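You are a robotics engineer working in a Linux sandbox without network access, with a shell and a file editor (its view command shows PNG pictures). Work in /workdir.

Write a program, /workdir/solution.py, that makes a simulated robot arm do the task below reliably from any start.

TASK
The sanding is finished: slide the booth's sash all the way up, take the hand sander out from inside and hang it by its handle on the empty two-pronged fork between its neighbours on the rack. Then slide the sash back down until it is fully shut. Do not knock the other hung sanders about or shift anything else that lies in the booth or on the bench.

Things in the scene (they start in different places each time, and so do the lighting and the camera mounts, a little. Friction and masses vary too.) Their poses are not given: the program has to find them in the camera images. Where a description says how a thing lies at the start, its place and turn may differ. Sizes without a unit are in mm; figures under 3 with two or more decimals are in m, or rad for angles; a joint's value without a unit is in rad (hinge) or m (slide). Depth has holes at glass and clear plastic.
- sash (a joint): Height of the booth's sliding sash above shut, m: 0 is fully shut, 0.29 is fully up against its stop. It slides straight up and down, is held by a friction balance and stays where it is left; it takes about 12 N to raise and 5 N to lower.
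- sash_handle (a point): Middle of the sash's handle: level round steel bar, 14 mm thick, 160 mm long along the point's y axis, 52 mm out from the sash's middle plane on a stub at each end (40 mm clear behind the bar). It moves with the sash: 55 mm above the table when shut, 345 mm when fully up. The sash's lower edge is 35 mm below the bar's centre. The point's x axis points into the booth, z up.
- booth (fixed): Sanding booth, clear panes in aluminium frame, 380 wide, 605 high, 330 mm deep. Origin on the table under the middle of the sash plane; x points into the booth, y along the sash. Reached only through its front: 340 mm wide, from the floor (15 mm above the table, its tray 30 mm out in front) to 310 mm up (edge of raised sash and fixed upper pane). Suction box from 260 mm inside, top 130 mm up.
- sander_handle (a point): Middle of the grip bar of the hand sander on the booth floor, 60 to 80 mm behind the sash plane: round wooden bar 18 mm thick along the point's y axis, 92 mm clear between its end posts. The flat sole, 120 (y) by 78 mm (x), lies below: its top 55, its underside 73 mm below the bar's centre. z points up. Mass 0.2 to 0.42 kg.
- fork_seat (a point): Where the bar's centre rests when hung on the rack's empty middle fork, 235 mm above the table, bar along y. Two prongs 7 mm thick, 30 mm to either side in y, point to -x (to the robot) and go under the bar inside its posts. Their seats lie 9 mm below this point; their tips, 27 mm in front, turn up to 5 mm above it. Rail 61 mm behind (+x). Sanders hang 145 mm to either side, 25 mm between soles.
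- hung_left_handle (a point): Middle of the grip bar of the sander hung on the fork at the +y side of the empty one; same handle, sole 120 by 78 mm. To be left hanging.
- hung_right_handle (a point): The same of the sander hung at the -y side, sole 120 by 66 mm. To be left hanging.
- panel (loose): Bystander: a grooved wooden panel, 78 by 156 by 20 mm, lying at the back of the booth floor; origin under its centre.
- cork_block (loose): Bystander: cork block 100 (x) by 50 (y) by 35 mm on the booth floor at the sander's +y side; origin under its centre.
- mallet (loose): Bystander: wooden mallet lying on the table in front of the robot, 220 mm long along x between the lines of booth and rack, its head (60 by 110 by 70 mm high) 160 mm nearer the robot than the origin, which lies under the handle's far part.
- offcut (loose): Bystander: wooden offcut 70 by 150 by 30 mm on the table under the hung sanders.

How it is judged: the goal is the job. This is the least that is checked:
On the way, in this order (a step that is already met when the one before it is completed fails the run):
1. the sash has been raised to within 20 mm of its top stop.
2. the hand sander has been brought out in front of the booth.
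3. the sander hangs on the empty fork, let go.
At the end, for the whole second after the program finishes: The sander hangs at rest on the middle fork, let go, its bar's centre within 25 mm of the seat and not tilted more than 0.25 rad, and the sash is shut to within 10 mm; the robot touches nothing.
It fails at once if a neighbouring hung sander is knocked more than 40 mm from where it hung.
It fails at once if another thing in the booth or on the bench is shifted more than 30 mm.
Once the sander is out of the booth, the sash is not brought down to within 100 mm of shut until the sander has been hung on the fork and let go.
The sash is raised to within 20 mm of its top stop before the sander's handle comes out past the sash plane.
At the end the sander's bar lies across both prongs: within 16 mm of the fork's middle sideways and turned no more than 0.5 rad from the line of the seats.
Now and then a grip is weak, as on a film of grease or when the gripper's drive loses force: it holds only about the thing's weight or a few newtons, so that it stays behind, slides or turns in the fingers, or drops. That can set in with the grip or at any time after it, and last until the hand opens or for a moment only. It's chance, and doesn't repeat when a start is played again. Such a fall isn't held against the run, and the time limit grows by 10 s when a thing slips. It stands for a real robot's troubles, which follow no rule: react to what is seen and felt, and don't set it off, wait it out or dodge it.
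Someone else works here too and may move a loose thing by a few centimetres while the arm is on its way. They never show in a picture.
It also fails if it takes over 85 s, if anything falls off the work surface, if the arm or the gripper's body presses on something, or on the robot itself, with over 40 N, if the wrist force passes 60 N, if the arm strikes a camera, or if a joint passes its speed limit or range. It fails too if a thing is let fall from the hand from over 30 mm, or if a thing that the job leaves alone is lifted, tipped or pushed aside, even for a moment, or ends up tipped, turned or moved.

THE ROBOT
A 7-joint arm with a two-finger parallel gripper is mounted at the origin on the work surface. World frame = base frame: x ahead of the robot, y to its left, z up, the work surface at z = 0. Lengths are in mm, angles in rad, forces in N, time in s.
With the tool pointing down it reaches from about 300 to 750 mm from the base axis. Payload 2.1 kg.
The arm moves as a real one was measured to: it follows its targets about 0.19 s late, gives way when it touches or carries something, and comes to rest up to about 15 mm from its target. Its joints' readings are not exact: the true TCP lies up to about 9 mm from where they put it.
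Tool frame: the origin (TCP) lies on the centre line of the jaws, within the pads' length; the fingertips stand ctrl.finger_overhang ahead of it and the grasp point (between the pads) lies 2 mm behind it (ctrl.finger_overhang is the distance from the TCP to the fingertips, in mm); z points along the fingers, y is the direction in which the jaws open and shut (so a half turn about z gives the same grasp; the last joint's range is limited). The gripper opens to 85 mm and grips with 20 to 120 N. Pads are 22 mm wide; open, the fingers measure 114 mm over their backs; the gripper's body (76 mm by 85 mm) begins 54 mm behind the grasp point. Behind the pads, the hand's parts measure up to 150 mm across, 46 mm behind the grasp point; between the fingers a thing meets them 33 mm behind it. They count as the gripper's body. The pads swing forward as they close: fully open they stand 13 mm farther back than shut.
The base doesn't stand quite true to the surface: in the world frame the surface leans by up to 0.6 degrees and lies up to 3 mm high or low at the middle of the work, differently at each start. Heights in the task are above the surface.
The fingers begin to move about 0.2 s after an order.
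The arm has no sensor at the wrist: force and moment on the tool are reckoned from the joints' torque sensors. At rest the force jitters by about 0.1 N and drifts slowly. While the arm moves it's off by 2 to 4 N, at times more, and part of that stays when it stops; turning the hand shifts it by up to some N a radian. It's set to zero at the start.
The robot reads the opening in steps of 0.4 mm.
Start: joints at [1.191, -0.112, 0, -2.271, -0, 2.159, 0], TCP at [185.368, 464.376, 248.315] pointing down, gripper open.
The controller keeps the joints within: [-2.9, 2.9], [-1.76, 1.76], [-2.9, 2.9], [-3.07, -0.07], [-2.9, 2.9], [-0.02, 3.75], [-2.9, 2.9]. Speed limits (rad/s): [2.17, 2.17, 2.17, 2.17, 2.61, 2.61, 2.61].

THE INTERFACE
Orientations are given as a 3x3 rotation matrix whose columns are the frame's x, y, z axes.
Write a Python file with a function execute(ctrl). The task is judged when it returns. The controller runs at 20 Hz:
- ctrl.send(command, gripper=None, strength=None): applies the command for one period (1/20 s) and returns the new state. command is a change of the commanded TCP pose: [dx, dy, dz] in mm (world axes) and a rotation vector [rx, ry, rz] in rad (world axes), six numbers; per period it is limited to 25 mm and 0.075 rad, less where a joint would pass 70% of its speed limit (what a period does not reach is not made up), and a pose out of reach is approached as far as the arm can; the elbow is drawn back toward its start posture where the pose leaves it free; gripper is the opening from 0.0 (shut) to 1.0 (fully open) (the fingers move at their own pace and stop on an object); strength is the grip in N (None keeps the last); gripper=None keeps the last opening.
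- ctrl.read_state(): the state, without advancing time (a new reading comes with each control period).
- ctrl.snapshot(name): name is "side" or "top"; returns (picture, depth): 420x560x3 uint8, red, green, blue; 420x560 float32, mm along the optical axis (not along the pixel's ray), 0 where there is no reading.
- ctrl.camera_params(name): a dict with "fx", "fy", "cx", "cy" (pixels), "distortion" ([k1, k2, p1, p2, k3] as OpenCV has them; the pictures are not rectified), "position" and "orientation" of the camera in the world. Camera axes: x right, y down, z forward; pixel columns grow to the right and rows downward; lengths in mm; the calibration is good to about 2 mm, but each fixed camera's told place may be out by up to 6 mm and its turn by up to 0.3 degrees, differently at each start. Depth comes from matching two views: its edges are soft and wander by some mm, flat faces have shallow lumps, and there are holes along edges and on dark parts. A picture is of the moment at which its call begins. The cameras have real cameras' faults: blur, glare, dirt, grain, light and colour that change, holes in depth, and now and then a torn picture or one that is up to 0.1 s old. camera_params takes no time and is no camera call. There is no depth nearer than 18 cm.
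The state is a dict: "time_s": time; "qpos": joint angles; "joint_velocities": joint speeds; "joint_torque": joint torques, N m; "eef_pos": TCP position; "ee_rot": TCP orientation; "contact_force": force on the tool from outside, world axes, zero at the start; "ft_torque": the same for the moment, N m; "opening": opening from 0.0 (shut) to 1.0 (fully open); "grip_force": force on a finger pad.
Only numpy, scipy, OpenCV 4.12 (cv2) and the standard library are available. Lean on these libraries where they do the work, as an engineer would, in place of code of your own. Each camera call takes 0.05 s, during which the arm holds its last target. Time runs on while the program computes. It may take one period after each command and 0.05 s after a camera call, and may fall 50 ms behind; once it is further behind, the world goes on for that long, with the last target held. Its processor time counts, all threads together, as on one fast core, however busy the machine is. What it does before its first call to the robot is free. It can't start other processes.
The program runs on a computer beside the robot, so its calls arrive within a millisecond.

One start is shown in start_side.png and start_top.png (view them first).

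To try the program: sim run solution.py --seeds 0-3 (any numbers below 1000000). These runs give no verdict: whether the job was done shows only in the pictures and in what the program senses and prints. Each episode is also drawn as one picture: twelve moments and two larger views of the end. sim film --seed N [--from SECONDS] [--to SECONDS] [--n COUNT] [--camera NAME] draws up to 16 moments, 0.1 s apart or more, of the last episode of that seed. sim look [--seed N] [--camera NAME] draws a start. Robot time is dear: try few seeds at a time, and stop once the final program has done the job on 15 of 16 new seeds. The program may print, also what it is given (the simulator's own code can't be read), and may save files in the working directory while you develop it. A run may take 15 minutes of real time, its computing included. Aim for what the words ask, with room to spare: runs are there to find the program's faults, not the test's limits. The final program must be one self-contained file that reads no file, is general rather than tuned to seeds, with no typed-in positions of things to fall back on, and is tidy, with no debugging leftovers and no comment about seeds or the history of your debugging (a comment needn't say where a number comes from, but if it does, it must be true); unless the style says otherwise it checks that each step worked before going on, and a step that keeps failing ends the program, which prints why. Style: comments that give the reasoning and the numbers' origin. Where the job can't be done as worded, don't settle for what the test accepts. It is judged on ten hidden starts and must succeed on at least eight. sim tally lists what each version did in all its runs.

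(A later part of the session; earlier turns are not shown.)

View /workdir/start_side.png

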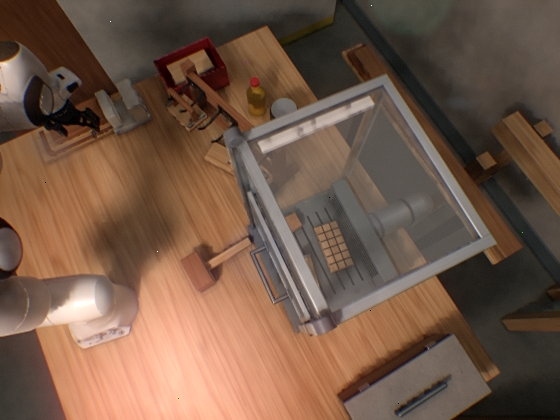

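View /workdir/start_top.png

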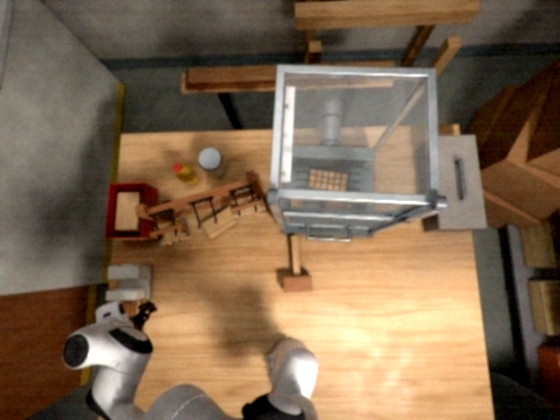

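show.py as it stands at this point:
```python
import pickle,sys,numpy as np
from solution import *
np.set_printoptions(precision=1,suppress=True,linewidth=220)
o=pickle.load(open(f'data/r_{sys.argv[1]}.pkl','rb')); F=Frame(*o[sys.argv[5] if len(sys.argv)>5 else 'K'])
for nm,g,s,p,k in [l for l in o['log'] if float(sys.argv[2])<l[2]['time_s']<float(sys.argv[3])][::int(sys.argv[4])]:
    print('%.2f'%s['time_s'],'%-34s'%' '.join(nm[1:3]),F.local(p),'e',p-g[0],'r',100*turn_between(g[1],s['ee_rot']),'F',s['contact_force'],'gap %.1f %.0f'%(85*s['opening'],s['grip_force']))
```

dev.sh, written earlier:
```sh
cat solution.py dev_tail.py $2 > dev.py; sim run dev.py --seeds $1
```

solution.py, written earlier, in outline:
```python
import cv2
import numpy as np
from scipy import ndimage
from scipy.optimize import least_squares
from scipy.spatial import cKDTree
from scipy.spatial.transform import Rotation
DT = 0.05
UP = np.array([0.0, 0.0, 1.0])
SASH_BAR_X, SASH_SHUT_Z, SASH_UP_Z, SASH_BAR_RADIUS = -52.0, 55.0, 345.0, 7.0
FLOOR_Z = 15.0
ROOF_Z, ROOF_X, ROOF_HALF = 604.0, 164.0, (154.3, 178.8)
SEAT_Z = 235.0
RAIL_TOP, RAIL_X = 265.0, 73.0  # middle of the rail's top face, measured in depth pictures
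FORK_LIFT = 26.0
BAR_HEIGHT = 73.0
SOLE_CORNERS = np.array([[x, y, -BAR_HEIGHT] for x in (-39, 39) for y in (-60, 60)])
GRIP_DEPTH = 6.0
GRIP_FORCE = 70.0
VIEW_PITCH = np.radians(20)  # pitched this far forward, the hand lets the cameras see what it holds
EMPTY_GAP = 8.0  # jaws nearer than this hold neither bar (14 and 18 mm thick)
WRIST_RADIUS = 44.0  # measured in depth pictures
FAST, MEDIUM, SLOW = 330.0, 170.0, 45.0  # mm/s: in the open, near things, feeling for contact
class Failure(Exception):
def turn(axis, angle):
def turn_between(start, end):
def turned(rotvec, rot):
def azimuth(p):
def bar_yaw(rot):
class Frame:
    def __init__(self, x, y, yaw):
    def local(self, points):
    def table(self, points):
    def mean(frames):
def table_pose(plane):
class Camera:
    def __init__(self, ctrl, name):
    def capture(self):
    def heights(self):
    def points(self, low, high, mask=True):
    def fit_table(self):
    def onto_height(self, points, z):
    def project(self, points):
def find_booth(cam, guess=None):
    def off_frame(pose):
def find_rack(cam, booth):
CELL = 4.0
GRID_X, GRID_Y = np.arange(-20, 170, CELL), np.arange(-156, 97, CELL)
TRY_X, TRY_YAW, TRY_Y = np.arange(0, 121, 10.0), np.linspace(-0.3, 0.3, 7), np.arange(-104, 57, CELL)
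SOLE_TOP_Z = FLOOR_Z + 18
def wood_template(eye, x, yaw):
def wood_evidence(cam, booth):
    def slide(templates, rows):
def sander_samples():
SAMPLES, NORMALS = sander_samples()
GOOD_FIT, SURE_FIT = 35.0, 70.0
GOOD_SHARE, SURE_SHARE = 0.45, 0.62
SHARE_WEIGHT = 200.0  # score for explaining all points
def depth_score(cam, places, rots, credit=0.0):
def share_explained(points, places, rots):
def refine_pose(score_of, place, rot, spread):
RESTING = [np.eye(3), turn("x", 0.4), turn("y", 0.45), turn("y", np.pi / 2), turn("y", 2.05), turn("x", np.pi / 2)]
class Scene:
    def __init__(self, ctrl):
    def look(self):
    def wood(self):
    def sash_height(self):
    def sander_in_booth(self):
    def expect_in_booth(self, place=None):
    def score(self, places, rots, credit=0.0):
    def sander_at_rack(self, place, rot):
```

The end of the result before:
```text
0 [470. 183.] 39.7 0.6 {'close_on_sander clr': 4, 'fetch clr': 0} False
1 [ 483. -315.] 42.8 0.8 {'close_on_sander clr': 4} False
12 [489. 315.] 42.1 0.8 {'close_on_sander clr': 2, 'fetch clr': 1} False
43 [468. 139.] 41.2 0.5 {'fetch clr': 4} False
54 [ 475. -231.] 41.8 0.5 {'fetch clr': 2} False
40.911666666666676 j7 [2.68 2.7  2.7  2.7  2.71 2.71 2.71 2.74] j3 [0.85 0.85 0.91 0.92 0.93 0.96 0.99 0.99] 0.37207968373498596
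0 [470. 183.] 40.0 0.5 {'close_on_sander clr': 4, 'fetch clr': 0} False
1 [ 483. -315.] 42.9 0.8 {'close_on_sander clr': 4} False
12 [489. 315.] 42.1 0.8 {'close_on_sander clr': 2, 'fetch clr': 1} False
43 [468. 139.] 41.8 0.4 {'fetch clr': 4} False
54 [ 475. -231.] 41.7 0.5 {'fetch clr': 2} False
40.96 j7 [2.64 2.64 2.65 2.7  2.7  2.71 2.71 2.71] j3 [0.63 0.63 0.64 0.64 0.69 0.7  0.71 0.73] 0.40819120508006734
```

```bash
cd /workdir && (cat hk.py; cat <<'E'
def HOOK(j):
    if j.side>0: return drop_when(j,lambda a,nm:'hang' in nm and 10<a.gap<20 and j.rack.local(a.p)[0]>-66 and a.p[2]>240)
    ph=j.pick_and_hang
    def topple(place,hand):
        j.pick_and_hang=ph; a=j.arm
        a.follow([(place-45*hand[:,2],hand)],FAST); a.settle(4.0); j.close_on_sander((place+6*hand[:,2],hand))
        p=np.array([380,-400,130.]); h=square_on(0.6,np.radians(20))
        a.follow([(a.goal[0]+60*UP,hand),(p,h)],MEDIUM)
        h=square_on(0.6,np.radians(-50)); p=np.array([330,-430,110.]); a.follow([(p,h)],MEDIUM); a.settle()
        a.follow([(p-55*UP,h)],SLOW,limit=6); a.follow([(a.goal[0]+[12,8,-8],h)],SLOW,limit=9); print('   FORCED TOPPLE',a.state['time_s'])
        j.let_go(50); a.follow([(a.goal[0]-60*h[:,2],h)],MEDIUM); j.clear_view(); return 'table'
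    j.pick_and_hang=topple
E
) > h4.py; bash dev.sh 7,14 h4.py
```

```text
seed 7: stopped at 32.87 s: the arm or the gripper's body pressed on something with over 40 N (arm wrist2 on sash_c2) (32.87 s, 0.07 s of it while the program computed)
  peaks (forces smoothed over 0.04 s; joint_speed as a share of its limit): {'wrist_N': 25.38, 'joint_speed': 0.49}
  printed:
    booth [ 546.14 -313.01    0.  ] rack [532.48 184.59   0.  ]
     12.5 s: the sash is 291 mm above shut
     14.2 s: fetching the sander from [ 605. -356.   88.]
           table fit (array([ 416.78, -212.79,   73.29]), array([-0.04, -0.  , -0.03]), np.True_)
       FORCED TOPPLE 32.8667
seed 14: stopped at 32.52 s: the arm or the gripper's body pressed on something with over 40 N (arm wrist2 on sash_c5) (32.52 s, 0.07 s of it while the program computed)
  peaks (forces smoothed over 0.04 s; joint_speed as a share of its limit): {'wrist_N': 20.12, 'joint_speed': 0.56}
  printed:
    booth [ 544.35 -189.94    0.  ] rack [483.27 294.55   0.  ]
     12.1 s: the sash is 290 mm above shut
     13.9 s: fetching the sander from [ 622. -241.   88.]
           table fit (array([ 415.69, -257.75,   72.53]), array([-0.01,  0.02, -0.01]), np.True_)
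seed 7 drawn, picture: /workdir/pics/film_54_7.png
seed 14 drawn, picture: /workdir/pics/film_54_14.png
2 run
```

```bash
cd /workdir && (cat hk.py; cat <<'E'
def HOOK(j):
    if j.side>0: return drop_when(j,lambda a,nm:'hang' in nm and 10<a.gap<20 and j.rack.local(a.p)[0]>-66 and a.p[2]>240)
    ph=j.pick_and_hang
    def topple(place,hand):
        j.pick_and_hang=ph; a=j.arm
        a.follow([(place-45*hand[:,2],hand)],FAST); a.settle(4.0); j.close_on_sander((place+6*hand[:,2],hand))
        p=np.array([330,-330,130.]); h=square_on(-np.pi/2,np.radians(20))
        a.follow([(a.goal[0]+60*UP,hand),(p,h)],FAST)
        h=square_on(-np.pi/2,np.radians(-55)); p=np.array([330,-330,100.]); a.follow([(p,h)],FAST); a.settle()
        a.follow([(p-40*UP,h)],SLOW,limit=6); print('   FORCED TOPPLE',a.state['time_s'],a.p)
        j.let_go(40); a.follow([(a.goal[0]-60*h[:,2],h)],MEDIUM); j.clear_view(); return 'table'
    j.pick_and_hang=topple
E
) > h4.py; bash dev.sh 5,14 h4.py
```

```text
seed 5: ran (63.55 s, 0.05 s of it while the program computed)
  peaks (forces smoothed over 0.04 s; joint_speed as a share of its limit): {'wrist_N': 25.62, 'joint_speed': 0.65}
  printed:
    booth [ 473.45 -243.41    0.  ] rack [517.61 286.72   0.  ]
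     12.4 s: the sash is 291 mm above shut
     14.2 s: fetching the sander from [ 543. -287.   88.]
           table fit (array([ 345.65, -307.09,   73.52]), array([-0.01,  0.04, -0.08]), np.True_)
       FORCED TOPPLE 32.85 [ 326.06 -325.33   73.58]
           table fit (array([ 314.54, -244.61,   72.82]), array([-0.02, -0.02,  1.63]), np.True_)
     36.8 s: picking the sander up at [ 315. -245.   73.]
           rack fit [-109.44   -5.77  256.08] [-0.03 -0.16  0.02] 84
     46.0 s: in the hand the bar is 5 mm off centre and turned 0.02 rad
           rack fit [  0.99   4.57 234.1 ] [ 0.    0.04 -0.01] 108
     52.1 s: the sander hangs [ 1.  5. -1.] mm from the seat
     62.2 s: the sash is -1 mm above shut
    offset [ 8.07 -0.29  4.7 ] qmin [-1.23 -0.86 -0.41 -2.99 -0.53  1.47 -0.  ] qmax [ 1.19  0.72  0.44 -1.59  0.57  3.69  2.83]
    file 4735
seed 14: ran (62.47 s, 0.07 s of it while the program computed)
  peaks (forces smoothed over 0.04 s; joint_speed as a share of its limit): {'wrist_N': 20.12, 'joint_speed': 0.65}
  printed:
    booth [ 544.35 -189.94    0.  ] rack [483.27 294.55   0.  ]
     12.1 s: the sash is 290 mm above shut
     13.9 s: fetching the sander from [ 622. -241.   88.]
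           table fit (array([ 418.81, -257.84,   73.22]), array([-0.01,  0.01, -0.02]), np.True_)
       FORCED TOPPLE 31.9667 [ 328.45 -324.48   73.23]
           table fit (array([ 323.17, -244.42,   72.97]), array([-0.01, -0.02,  1.62]), np.True_)
     35.9 s: picking the sander up at [ 323. -244.   73.]
           rack fit [-112.4    -1.28  255.33] [ 0.03 -0.2   0.  ] 86
     45.2 s: in the hand the bar is -0 mm off centre and turned 0.03 rad
           rack fit [  1.38   2.37 233.78] [ 0.01 -0.    0.  ] 114
     51.3 s: the sander hangs [ 1.  2. -1.] mm from the seat
     61.2 s: the sash is -2 mm above shut
    offset [7.99 0.49 4.62] qmin [-1.21 -0.8  -0.39 -2.9  -0.51  1.45 -0.  ] qmax [ 1.19  0.71  0.42 -1.59  0.5   3.64  2.8 ]
    file 5443
seed 5 drawn, picture: /workdir/pics/film_56_5.png
seed 14 drawn, picture: /workdir/pics/film_56_14.png
2 run
```

```bash
cd /workdir && sed -i 's/j.pick_and_hang=ph; a=j.arm/j.pick_and_hang=ph; a=j.arm; hand=square_on(0,np.radians(36))/; s/np.radians(-55)); p=np.array(\[330,-330,100.\])/np.radians(-74)); p=np.array([330,-330,110.])/; s/a.follow(\[(p-40\*UP,h)\],SLOW,limit=6)/a.follow([(p-35*UP,h)],SLOW,limit=6)/' h4.py && bash dev.sh 11,14 h4.py
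```

```text
seed 11: ran (58.42 s, 0.07 s of it while the program computed)
  peaks (forces smoothed over 0.04 s; joint_speed as a share of its limit): {'wrist_N': 24.92, 'joint_speed': 0.59}
  printed:
    booth [572.95 204.32   0.  ] rack [ 579.47 -247.91    0.  ]
     11.3 s: the sash is 290 mm above shut
     13.0 s: fetching the sander from [641. 174.  88.]
           table fit (array([456.4 , 353.58,  73.76]), array([ 0.01, -0.  ,  0.23]), np.True_)
     23.2 s: picking the sander up at [456. 354.  74.]
           rack fit [-92.03   8.79 255.8 ] [-0.02 -0.07 -0.01] 62
     30.5 s: in the hand the bar is -9 mm off centre and turned 0.03 rad
       FORCED DROP at 31.0167 [ 515.99 -249.49  261.49]
     31.3 s: the grip is weak
     32.8 s: the sander is not held
           table fit (array([ 500.35, -236.49,   72.54]), array([-0.01,  0.01, -0.1 ]), np.True_)
     35.4 s: picking the sander up at [ 500. -236.   73.]
           rack fit [-95.19   2.42 260.11] [-0.01 -0.03 -0.01] 65
     41.0 s: in the hand the bar is -4 mm off centre and turned 0.02 rad
           rack fit [  2.25   3.11 233.48] [-0. -0.  0.] 113
     46.9 s: the sander hangs [ 2.  3. -2.] mm from the seat
     57.1 s: the sash is -2 mm above shut
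    offset [ 8.05 -0.57  4.66] qmin [-0.59 -0.64 -0.51 -2.83 -0.32  2.08 -0.  ] qmax [ 1.19  0.54  0.39 -2.05  0.34  3.63  2.26]
    file 5729
seed 14: ran (80.94 s, 1.59 s of it while the program computed)
  peaks (forces smoothed over 0.04 s; joint_speed as a share of its limit): {'wrist_N': 23.84, 'joint_speed': 0.7}
  printed:
    booth [ 544.35 -189.94    0.  ] rack [483.27 294.55   0.  ]
     12.1 s: the sash is 290 mm above shut
     13.9 s: fetching the sander from [ 622. -241.   88.]
     18.5 s: the sander is not held
           table fit (array([ 595.81, -237.84,   90.33]), array([-0.01, -0.06,  0.15]), np.False_)
           table fit (array([ 597.06, -236.04,   89.36]), array([-0.  , -0.03,  0.18]), np.False_)
     26.7 s: fetching the sander from [ 597. -236.   89.]
           table fit (array([ 423.23, -264.51,   73.84]), array([-0.01,  0.02, -0.03]), np.True_)
       FORCED TOPPLE 48.6833 [ 328.11 -325.35   86.67]
           table fit (array([ 390.19, -252.1 ,   73.46]), array([0.02, 0.01, 0.94]), np.True_)
     52.8 s: picking the sander up at [ 390. -252.   73.]
           rack fit [-121.13   -4.74  253.68] [-0.06 -0.3   0.16] 87
     63.0 s: in the hand the bar is 2 mm off centre and turned 0.19 rad
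           rack fit [  0.75  -0.18 234.4 ] [ 0.   -0.03  0.15] 127
     69.6 s: the sander hangs [ 1. -0. -1.] mm from the seat
     79.6 s: the sash is -1 mm above shut
    offset [6.77 0.41 3.92] qmin [-1.45 -0.77 -1.02 -2.9  -1.87  1.27 -0.47] qmax [ 1.19  0.94  0.53 -1.47  0.77  3.67  2.89]
    file 5443
seed 11 drawn, picture: /workdir/pics/film_58_11.png
seed 14 drawn, picture: /workdir/pics/film_58_14.png
2 run
```

```bash
cd /workdir && python3 - <<'E'
import pickle,glob,os,numpy as np
from solution import *
np.set_printoptions(precision=2,suppress=True,linewidth=220)
o=pickle.load(open('data/r_5443.pkl','rb')); L=o['log']; print(o['K'])
for l in [l for l in L if 56<l[2]['time_s']<70][::6]: print('%.1f'%l[2]['time_s'],l[0][1:3],l[2]['qpos'],l[3].round(),turn_between(l[1][1],l[2]['ee_rot']))
E
python3 show.py 5443 17.5 19.5 2 B; python3 ov.py 5443:62.8 5443:69.4
```

View /workdir/pics/o.png

```text
(np.float64(483.2660502084372), np.float64(294.55274542752875), np.float64(0.10670777410268784))
56.0 ['follow:658', 'close_on_sander:891'] [-0.7   0.2   0.15 -2.23 -0.07  2.17 -0.3 ] [ 402. -254.  113.] [0.16 0.2  0.43]
56.3 ['follow:658', 'close_on_sander:891'] [-0.68  0.19  0.13 -2.27 -0.07  2.22 -0.3 ] [ 400. -251.  109.] [0.14 0.19 0.43]
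56.6 ['settle:670', 'close_on_sander:892'] [-0.67  0.24  0.11 -2.29 -0.07  2.29 -0.3 ] [ 396. -251.   84.] [0.14 0.19 0.42]
56.9 ['settle:670', 'close_on_sander:892'] [-0.66  0.26  0.1  -2.29 -0.07  2.32 -0.28] [ 394. -250.   68.] [0.14 0.18 0.41]
57.2 ['settle:670', 'close_on_sander:892'] [-0.65  0.25  0.08 -2.33 -0.05  2.4  -0.21] [ 398. -257.   64.] [0.11 0.14 0.31]
57.5 ['settle:670', 'close_on_sander:892'] [-0.64  0.22  0.07 -2.36 -0.03  2.44 -0.17] [ 396. -255.   68.] [0.09 0.12 0.26]
57.8 ['wait:677', 'grip:698'] [-0.63  0.2   0.06 -2.39 -0.03  2.45 -0.16] [ 393. -254.   70.] [0.08 0.11 0.24]
58.1 ['grip:701', 'close_on_sander:895'] [-0.63  0.2   0.05 -2.39 -0.03  2.45 -0.15] [ 392. -254.   70.] [0.08 0.11 0.24]
58.4 ['follow:658', 'pick_and_hang:994'] [-0.62  0.2   0.05 -2.39 -0.03  2.45 -0.15] [ 392. -254.   70.] [0.08 0.11 0.24]
58.7 ['follow:658', 'pick_and_hang:994'] [-0.62  0.15  0.05 -2.38 -0.02  2.4  -0.15] [ 395. -255.   84.] [0.08 0.11 0.25]
59.0 ['follow:658', 'pick_and_hang:994'] [-0.61 -0.01  0.05 -2.38  0.01  2.25 -0.04] [ 397. -250.  158.] [0.08 0.07 0.4 ]
59.3 ['follow:658', 'pick_and_hang:994'] [-0.58 -0.08  0.06 -2.46  0.07  2.25  0.22] [ 386. -216.  163.] [0.12 0.07 0.42]
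59.6 ['follow:658', 'pick_and_hang:994'] [-0.56 -0.14  0.09 -2.52  0.12  2.26  0.5 ] [ 379. -185.  164.] [0.14 0.04 0.41]
59.9 ['follow:658', 'pick_and_hang:994'] [-0.54 -0.22  0.12 -2.6   0.18  2.28  0.75] [ 375. -153.  169.] [0.14 0.02 0.28]
60.2 ['follow:658', 'pick_and_hang:994'] [-0.4  -0.31  0.23 -2.69  0.26  2.3   0.96] [376. -64. 169.] [0.14 0.03 0.24]
60.5 ['follow:658', 'pick_and_hang:994'] [-0.24 -0.36  0.34 -2.73  0.34  2.33  1.16] [372.  37. 171.] [0.13 0.02 0.24]
60.8 ['follow:658', 'pick_and_hang:994'] [-0.09 -0.35  0.45 -2.71  0.37  2.38  1.38] [366. 129. 172.] [0.11 0.01 0.2 ]
61.1 ['follow:658', 'pick_and_hang:994'] [ 0.01 -0.23  0.52 -2.59  0.33  2.41  1.54] [370. 222. 178.] [0.12 0.   0.21]
61.4 ['follow:658', 'hang:1046'] [ 0.08 -0.11  0.52 -2.49  0.26  2.43  1.64] [379. 276. 173.] [0.12 0.06 0.23]
61.7 ['follow:658', 'hang:1046'] [ 0.14 -0.15  0.48 -2.51  0.26  2.5   1.66] [390. 291. 184.] [0.08 0.18 0.25]
62.0 ['settle:670', 'look:740'] [ 0.23 -0.37  0.46 -2.62  0.25  2.56  1.71] [381. 296. 238.] [0.05 0.08 0.26]
62.3 ['settle:670', 'look:740'] [ 0.27 -0.45  0.42 -2.68  0.22  2.58  1.73] [370. 284. 257.] [0.04 0.03 0.26]
62.6 ['settle:670', 'look:740'] [ 0.3  -0.44  0.39 -2.68  0.18  2.59  1.75] [373. 278. 255.] [0.04 0.02 0.25]
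63.2 ['follow:658', 'hang:1060'] [ 0.33 -0.43  0.36 -2.68  0.16  2.6   1.78] [371. 281. 254.] [ 0.02 -0.04  0.23]
63.5 ['follow:658', 'hang:1060'] [ 0.39 -0.36  0.23 -2.6   0.19  2.54  1.7 ] [386. 280. 258.] [ 0.03 -0.12  0.2 ]
63.8 ['follow:658', 'hang:1060'] [ 0.43 -0.23  0.11 -2.44  0.3   2.39  1.54] [413. 282. 260.] [ 0.07 -0.09  0.19]
64.1 ['settle:670', 'hang:1061'] [ 0.44 -0.15  0.07 -2.36  0.34  2.34  1.49] [432. 289. 256.] [ 0.1  -0.04  0.21]
64.4 ['settle:670', 'hang:1061'] [ 0.46 -0.15  0.07 -2.35  0.34  2.33  1.53] [429. 295. 255.] [ 0.1  -0.02  0.18]
64.7 ['follow:658', 'hang:1065'] [ 0.46 -0.15  0.06 -2.33  0.33  2.32  1.57] [431. 295. 259.] [ 0.09 -0.02  0.15]
65.0 ['follow:658', 'hang:1065'] [ 0.46 -0.08  0.03 -2.25  0.32  2.3   1.57] [458. 294. 266.] [ 0.09 -0.03  0.13]
65.3 ['settle:670', 'lower_onto_fork:1075'] [ 0.46  0.01  0.02 -2.16  0.31  2.29  1.57] [488. 300. 260.] [ 0.09 -0.02  0.12]
65.6 ['follow:658', 'lower_onto_fork:1077'] [ 0.46  0.02  0.01 -2.15  0.3   2.28  1.58] [492. 300. 258.] [ 0.08 -0.01  0.12]
65.9 ['follow:658', 'lower_onto_fork:1077'] [ 0.46  0.02  0.01 -2.14  0.27  2.27  1.62] [493. 296. 257.] [ 0.06 -0.01  0.1 ]
66.2 ['follow:658', 'lower_onto_fork:1077'] [ 0.46  0.04  0.01 -2.14  0.27  2.27  1.62] [491. 296. 246.] [0.05 0.01 0.1 ]
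66.5 ['wait:677', 'lower_onto_fork:1078'] [ 0.46  0.06  0.01 -2.15  0.27  2.29  1.62] [490. 296. 235.] [0.05 0.02 0.1 ]
66.8 ['follow:658', 'relax:682'] [ 0.46  0.06  0.01 -2.15  0.27  2.29  1.62] [490. 296. 235.] [0.05 0.02 0.1 ]
67.1 ['open:693', 'let_go:900'] [ 0.46  0.06  0.01 -2.15  0.27  2.29  1.62] [491. 296. 236.] [0.05 0.01 0.1 ]
67.4 ['follow:658', 'lower_onto_fork:1080'] [ 0.47  0.05  0.01 -2.14  0.27  2.29  1.62] [493. 298. 239.] [0.05 0.01 0.1 ]
67.7 ['follow:658', 'lower_onto_fork:1080'] [ 0.47  0.02  0.01 -2.12  0.27  2.25  1.63] [495. 299. 256.] [ 0.06 -0.01  0.1 ]
68.0 ['follow:658', 'lower_onto_fork:1081'] [ 0.47 -0.04  0.01 -2.13  0.26  2.21  1.64] [492. 294. 291.] [0.05 0.06 0.12]
68.3 ['follow:658', 'lower_onto_fork:1081'] [ 0.49 -0.23  0.06 -2.35  0.23  2.34  1.73] [446. 295. 295.] [0.02 0.1  0.12]
68.6 ['settle:670', 'look:740'] [ 0.53 -0.48  0.11 -2.58  0.2   2.42  1.82] [378. 292. 309.] [0.02 0.03 0.12]
68.9 ['settle:670', 'look:740'] [ 0.53 -0.54  0.11 -2.64  0.19  2.45  1.84] [361. 279. 309.] [0.02 0.01 0.11]
69.2 ['settle:670', 'look:740'] [ 0.53 -0.53  0.11 -2.64  0.17  2.46  1.89] [363. 278. 307.] [0.02 0.   0.08]
69.8 ['follow:658', 'slide_sash:792'] [ 0.54 -0.53  0.11 -2.64  0.15  2.47  1.9 ] [363. 280. 305.] [ 0.03 -0.    0.09]
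17.52 wait:677 grip:698                  [ 88.2 -58.   86.5] e [ 1.7 -0.9 -1.9] r [-0.9  1.5  1.1] F [1.2 1.5 0.7] gap 67.9 0
17.62 wait:677 grip:698                  [ 88.2 -58.1  86.5] e [ 1.7 -1.  -1.9] r [-0.9  1.4  1. ] F [1.1 1.5 0.4] gap 54.9 0
17.72 grip:701 close_on_sander:895       [ 88.1 -58.1  86.5] e [ 1.6 -1.1 -2. ] r [-0.9  1.4  0.9] F [1.  1.5 0.4] gap 40.0 0
17.82 grip:701 close_on_sander:895       [ 88.1 -58.2  86.5] e [ 1.6 -1.1 -2. ] r [-0.9  1.5  0.9] F [0.7 1.6 0.2] gap 24.8 0
17.92 grip:701 close_on_sander:895       [ 88.1 -58.3  86.5] e [ 1.6 -1.2 -2. ] r [-0.9  1.4  0.8] F [-1.2  2.   1. ] gap 16.4 68
18.02 grip:701 close_on_sander:895       [ 88.1 -58.2  86.6] e [ 1.6 -1.2 -1.9] r [-0.9  1.4  0.8] F [-0.2  1.8  0.3] gap 16.4 68
18.12 follow:658 fetch:922               [ 88.1 -58.3  86.6] e [ 2.8 -1.3 -3.8] r [-0.9  1.4  0.8] F [0.  1.5 0.2] gap 16.4 68
18.22 follow:658 fetch:922               [ 88.1 -58.3  86.6] e [  8.7  -1.6 -13.4] r [-0.8  1.4  0.9] F [ 0.7  1.5 -1.1] gap 16.4 68
18.32 follow:658 fetch:922               [ 88.1 -58.3  86.8] e [ 19.6  -1.9 -24.8] r [-0.5  1.3  1. ] F [ 1.   1.1 -3.6] gap 16.4 68
18.42 follow:658 fetch:922               [ 86.2 -58.8  88.8] e [ 34.4  -1.5 -26.2] r [-0.1  1.   1.1] F [ 2.4  0.5 -2.9] gap 16.4 68
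18.52 follow:658 fetch:922               [ 80.1 -59.6  94.7] e [ 45.   -1.6 -23.5] r [0.2 1.  1.2] F [ 1.9  1.6 -2.8] gap 16.8 37
18.62 follow:658 fetch:928               [ 68.  -60.  101.3] e [ 28.   -2.5 -12.4] r [-0.1  1.9  0.7] F [ 1.7  1.6 -2.3] gap 17.2 26
18.72 follow:658 fetch:928               [ 52.9 -59.4 106.2] e [ 1.5 -2.2  2.8] r [-0.2  2.8  0.2] F [ 0.1  1.3 -1.3] gap 17.2 26
18.82 follow:658 fetch:928               [ 43.9 -57.6 108.3] e [-19.5  -0.2  15.9] r [-0.   3.3  0.2] F [-0.5  1.8 -2.8] gap 17.2 26
18.92 follow:658 fetch:928               [ 43.3 -56.  106.4] e [-28.7   1.8  21.7] r [0.1 3.6 0.6] F [ 0.   1.3 -1.8] gap 17.2 26
19.02 follow:658 fetch:928               [ 47.6 -54.3 101.5] e [-27.5   3.9  19.5] r [0.2 3.7 1.2] F [-0.3  1.  -2.3] gap 17.2 26
19.12 wait:677 fetch:929                 [ 55.9 -53.4  94.4] e [-19.2   5.4  12.4] r [0.3 3.8 1.6] F [ 1.7  1.3 -3.2] gap 17.2 26
19.22 wait:677 fetch:929                 [ 63.7 -53.6  87. ] e [-11.5   5.6   5. ] r [0.1 3.6 1.8] F [-1.3  1.6  1.5] gap 16.4 68
19.32 follow:658 relax:682               [ 68.  -55.1  85.7] e [-1.6  1.2  1.4] r [-0.1  3.3  1.8] F [-0.8  2.9  1.6] gap 16.4 68
19.42 follow:658 relax:682               [ 69.1 -55.8  85.6] e [ 2.9 -1.3 -0.1] r [-0.1  3.3  1.8] F [-0.9  2.5  1.2] gap 16.4 68
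5443 62.8 [array([371.2, 281. , 254.3]), array([370.8, 281.7, 253.9])] he [-0.3  3.   0. ] [ 2.8  7.9 -3.6] 81.64747967383086
5443 69.4 [array([363. , 279.9, 305.9]), array([362.7, 280.6, 305.1])] he [-0.7  4.1  0. ] [-40.3  42.6 -41.4] 1.9176260564476237
```

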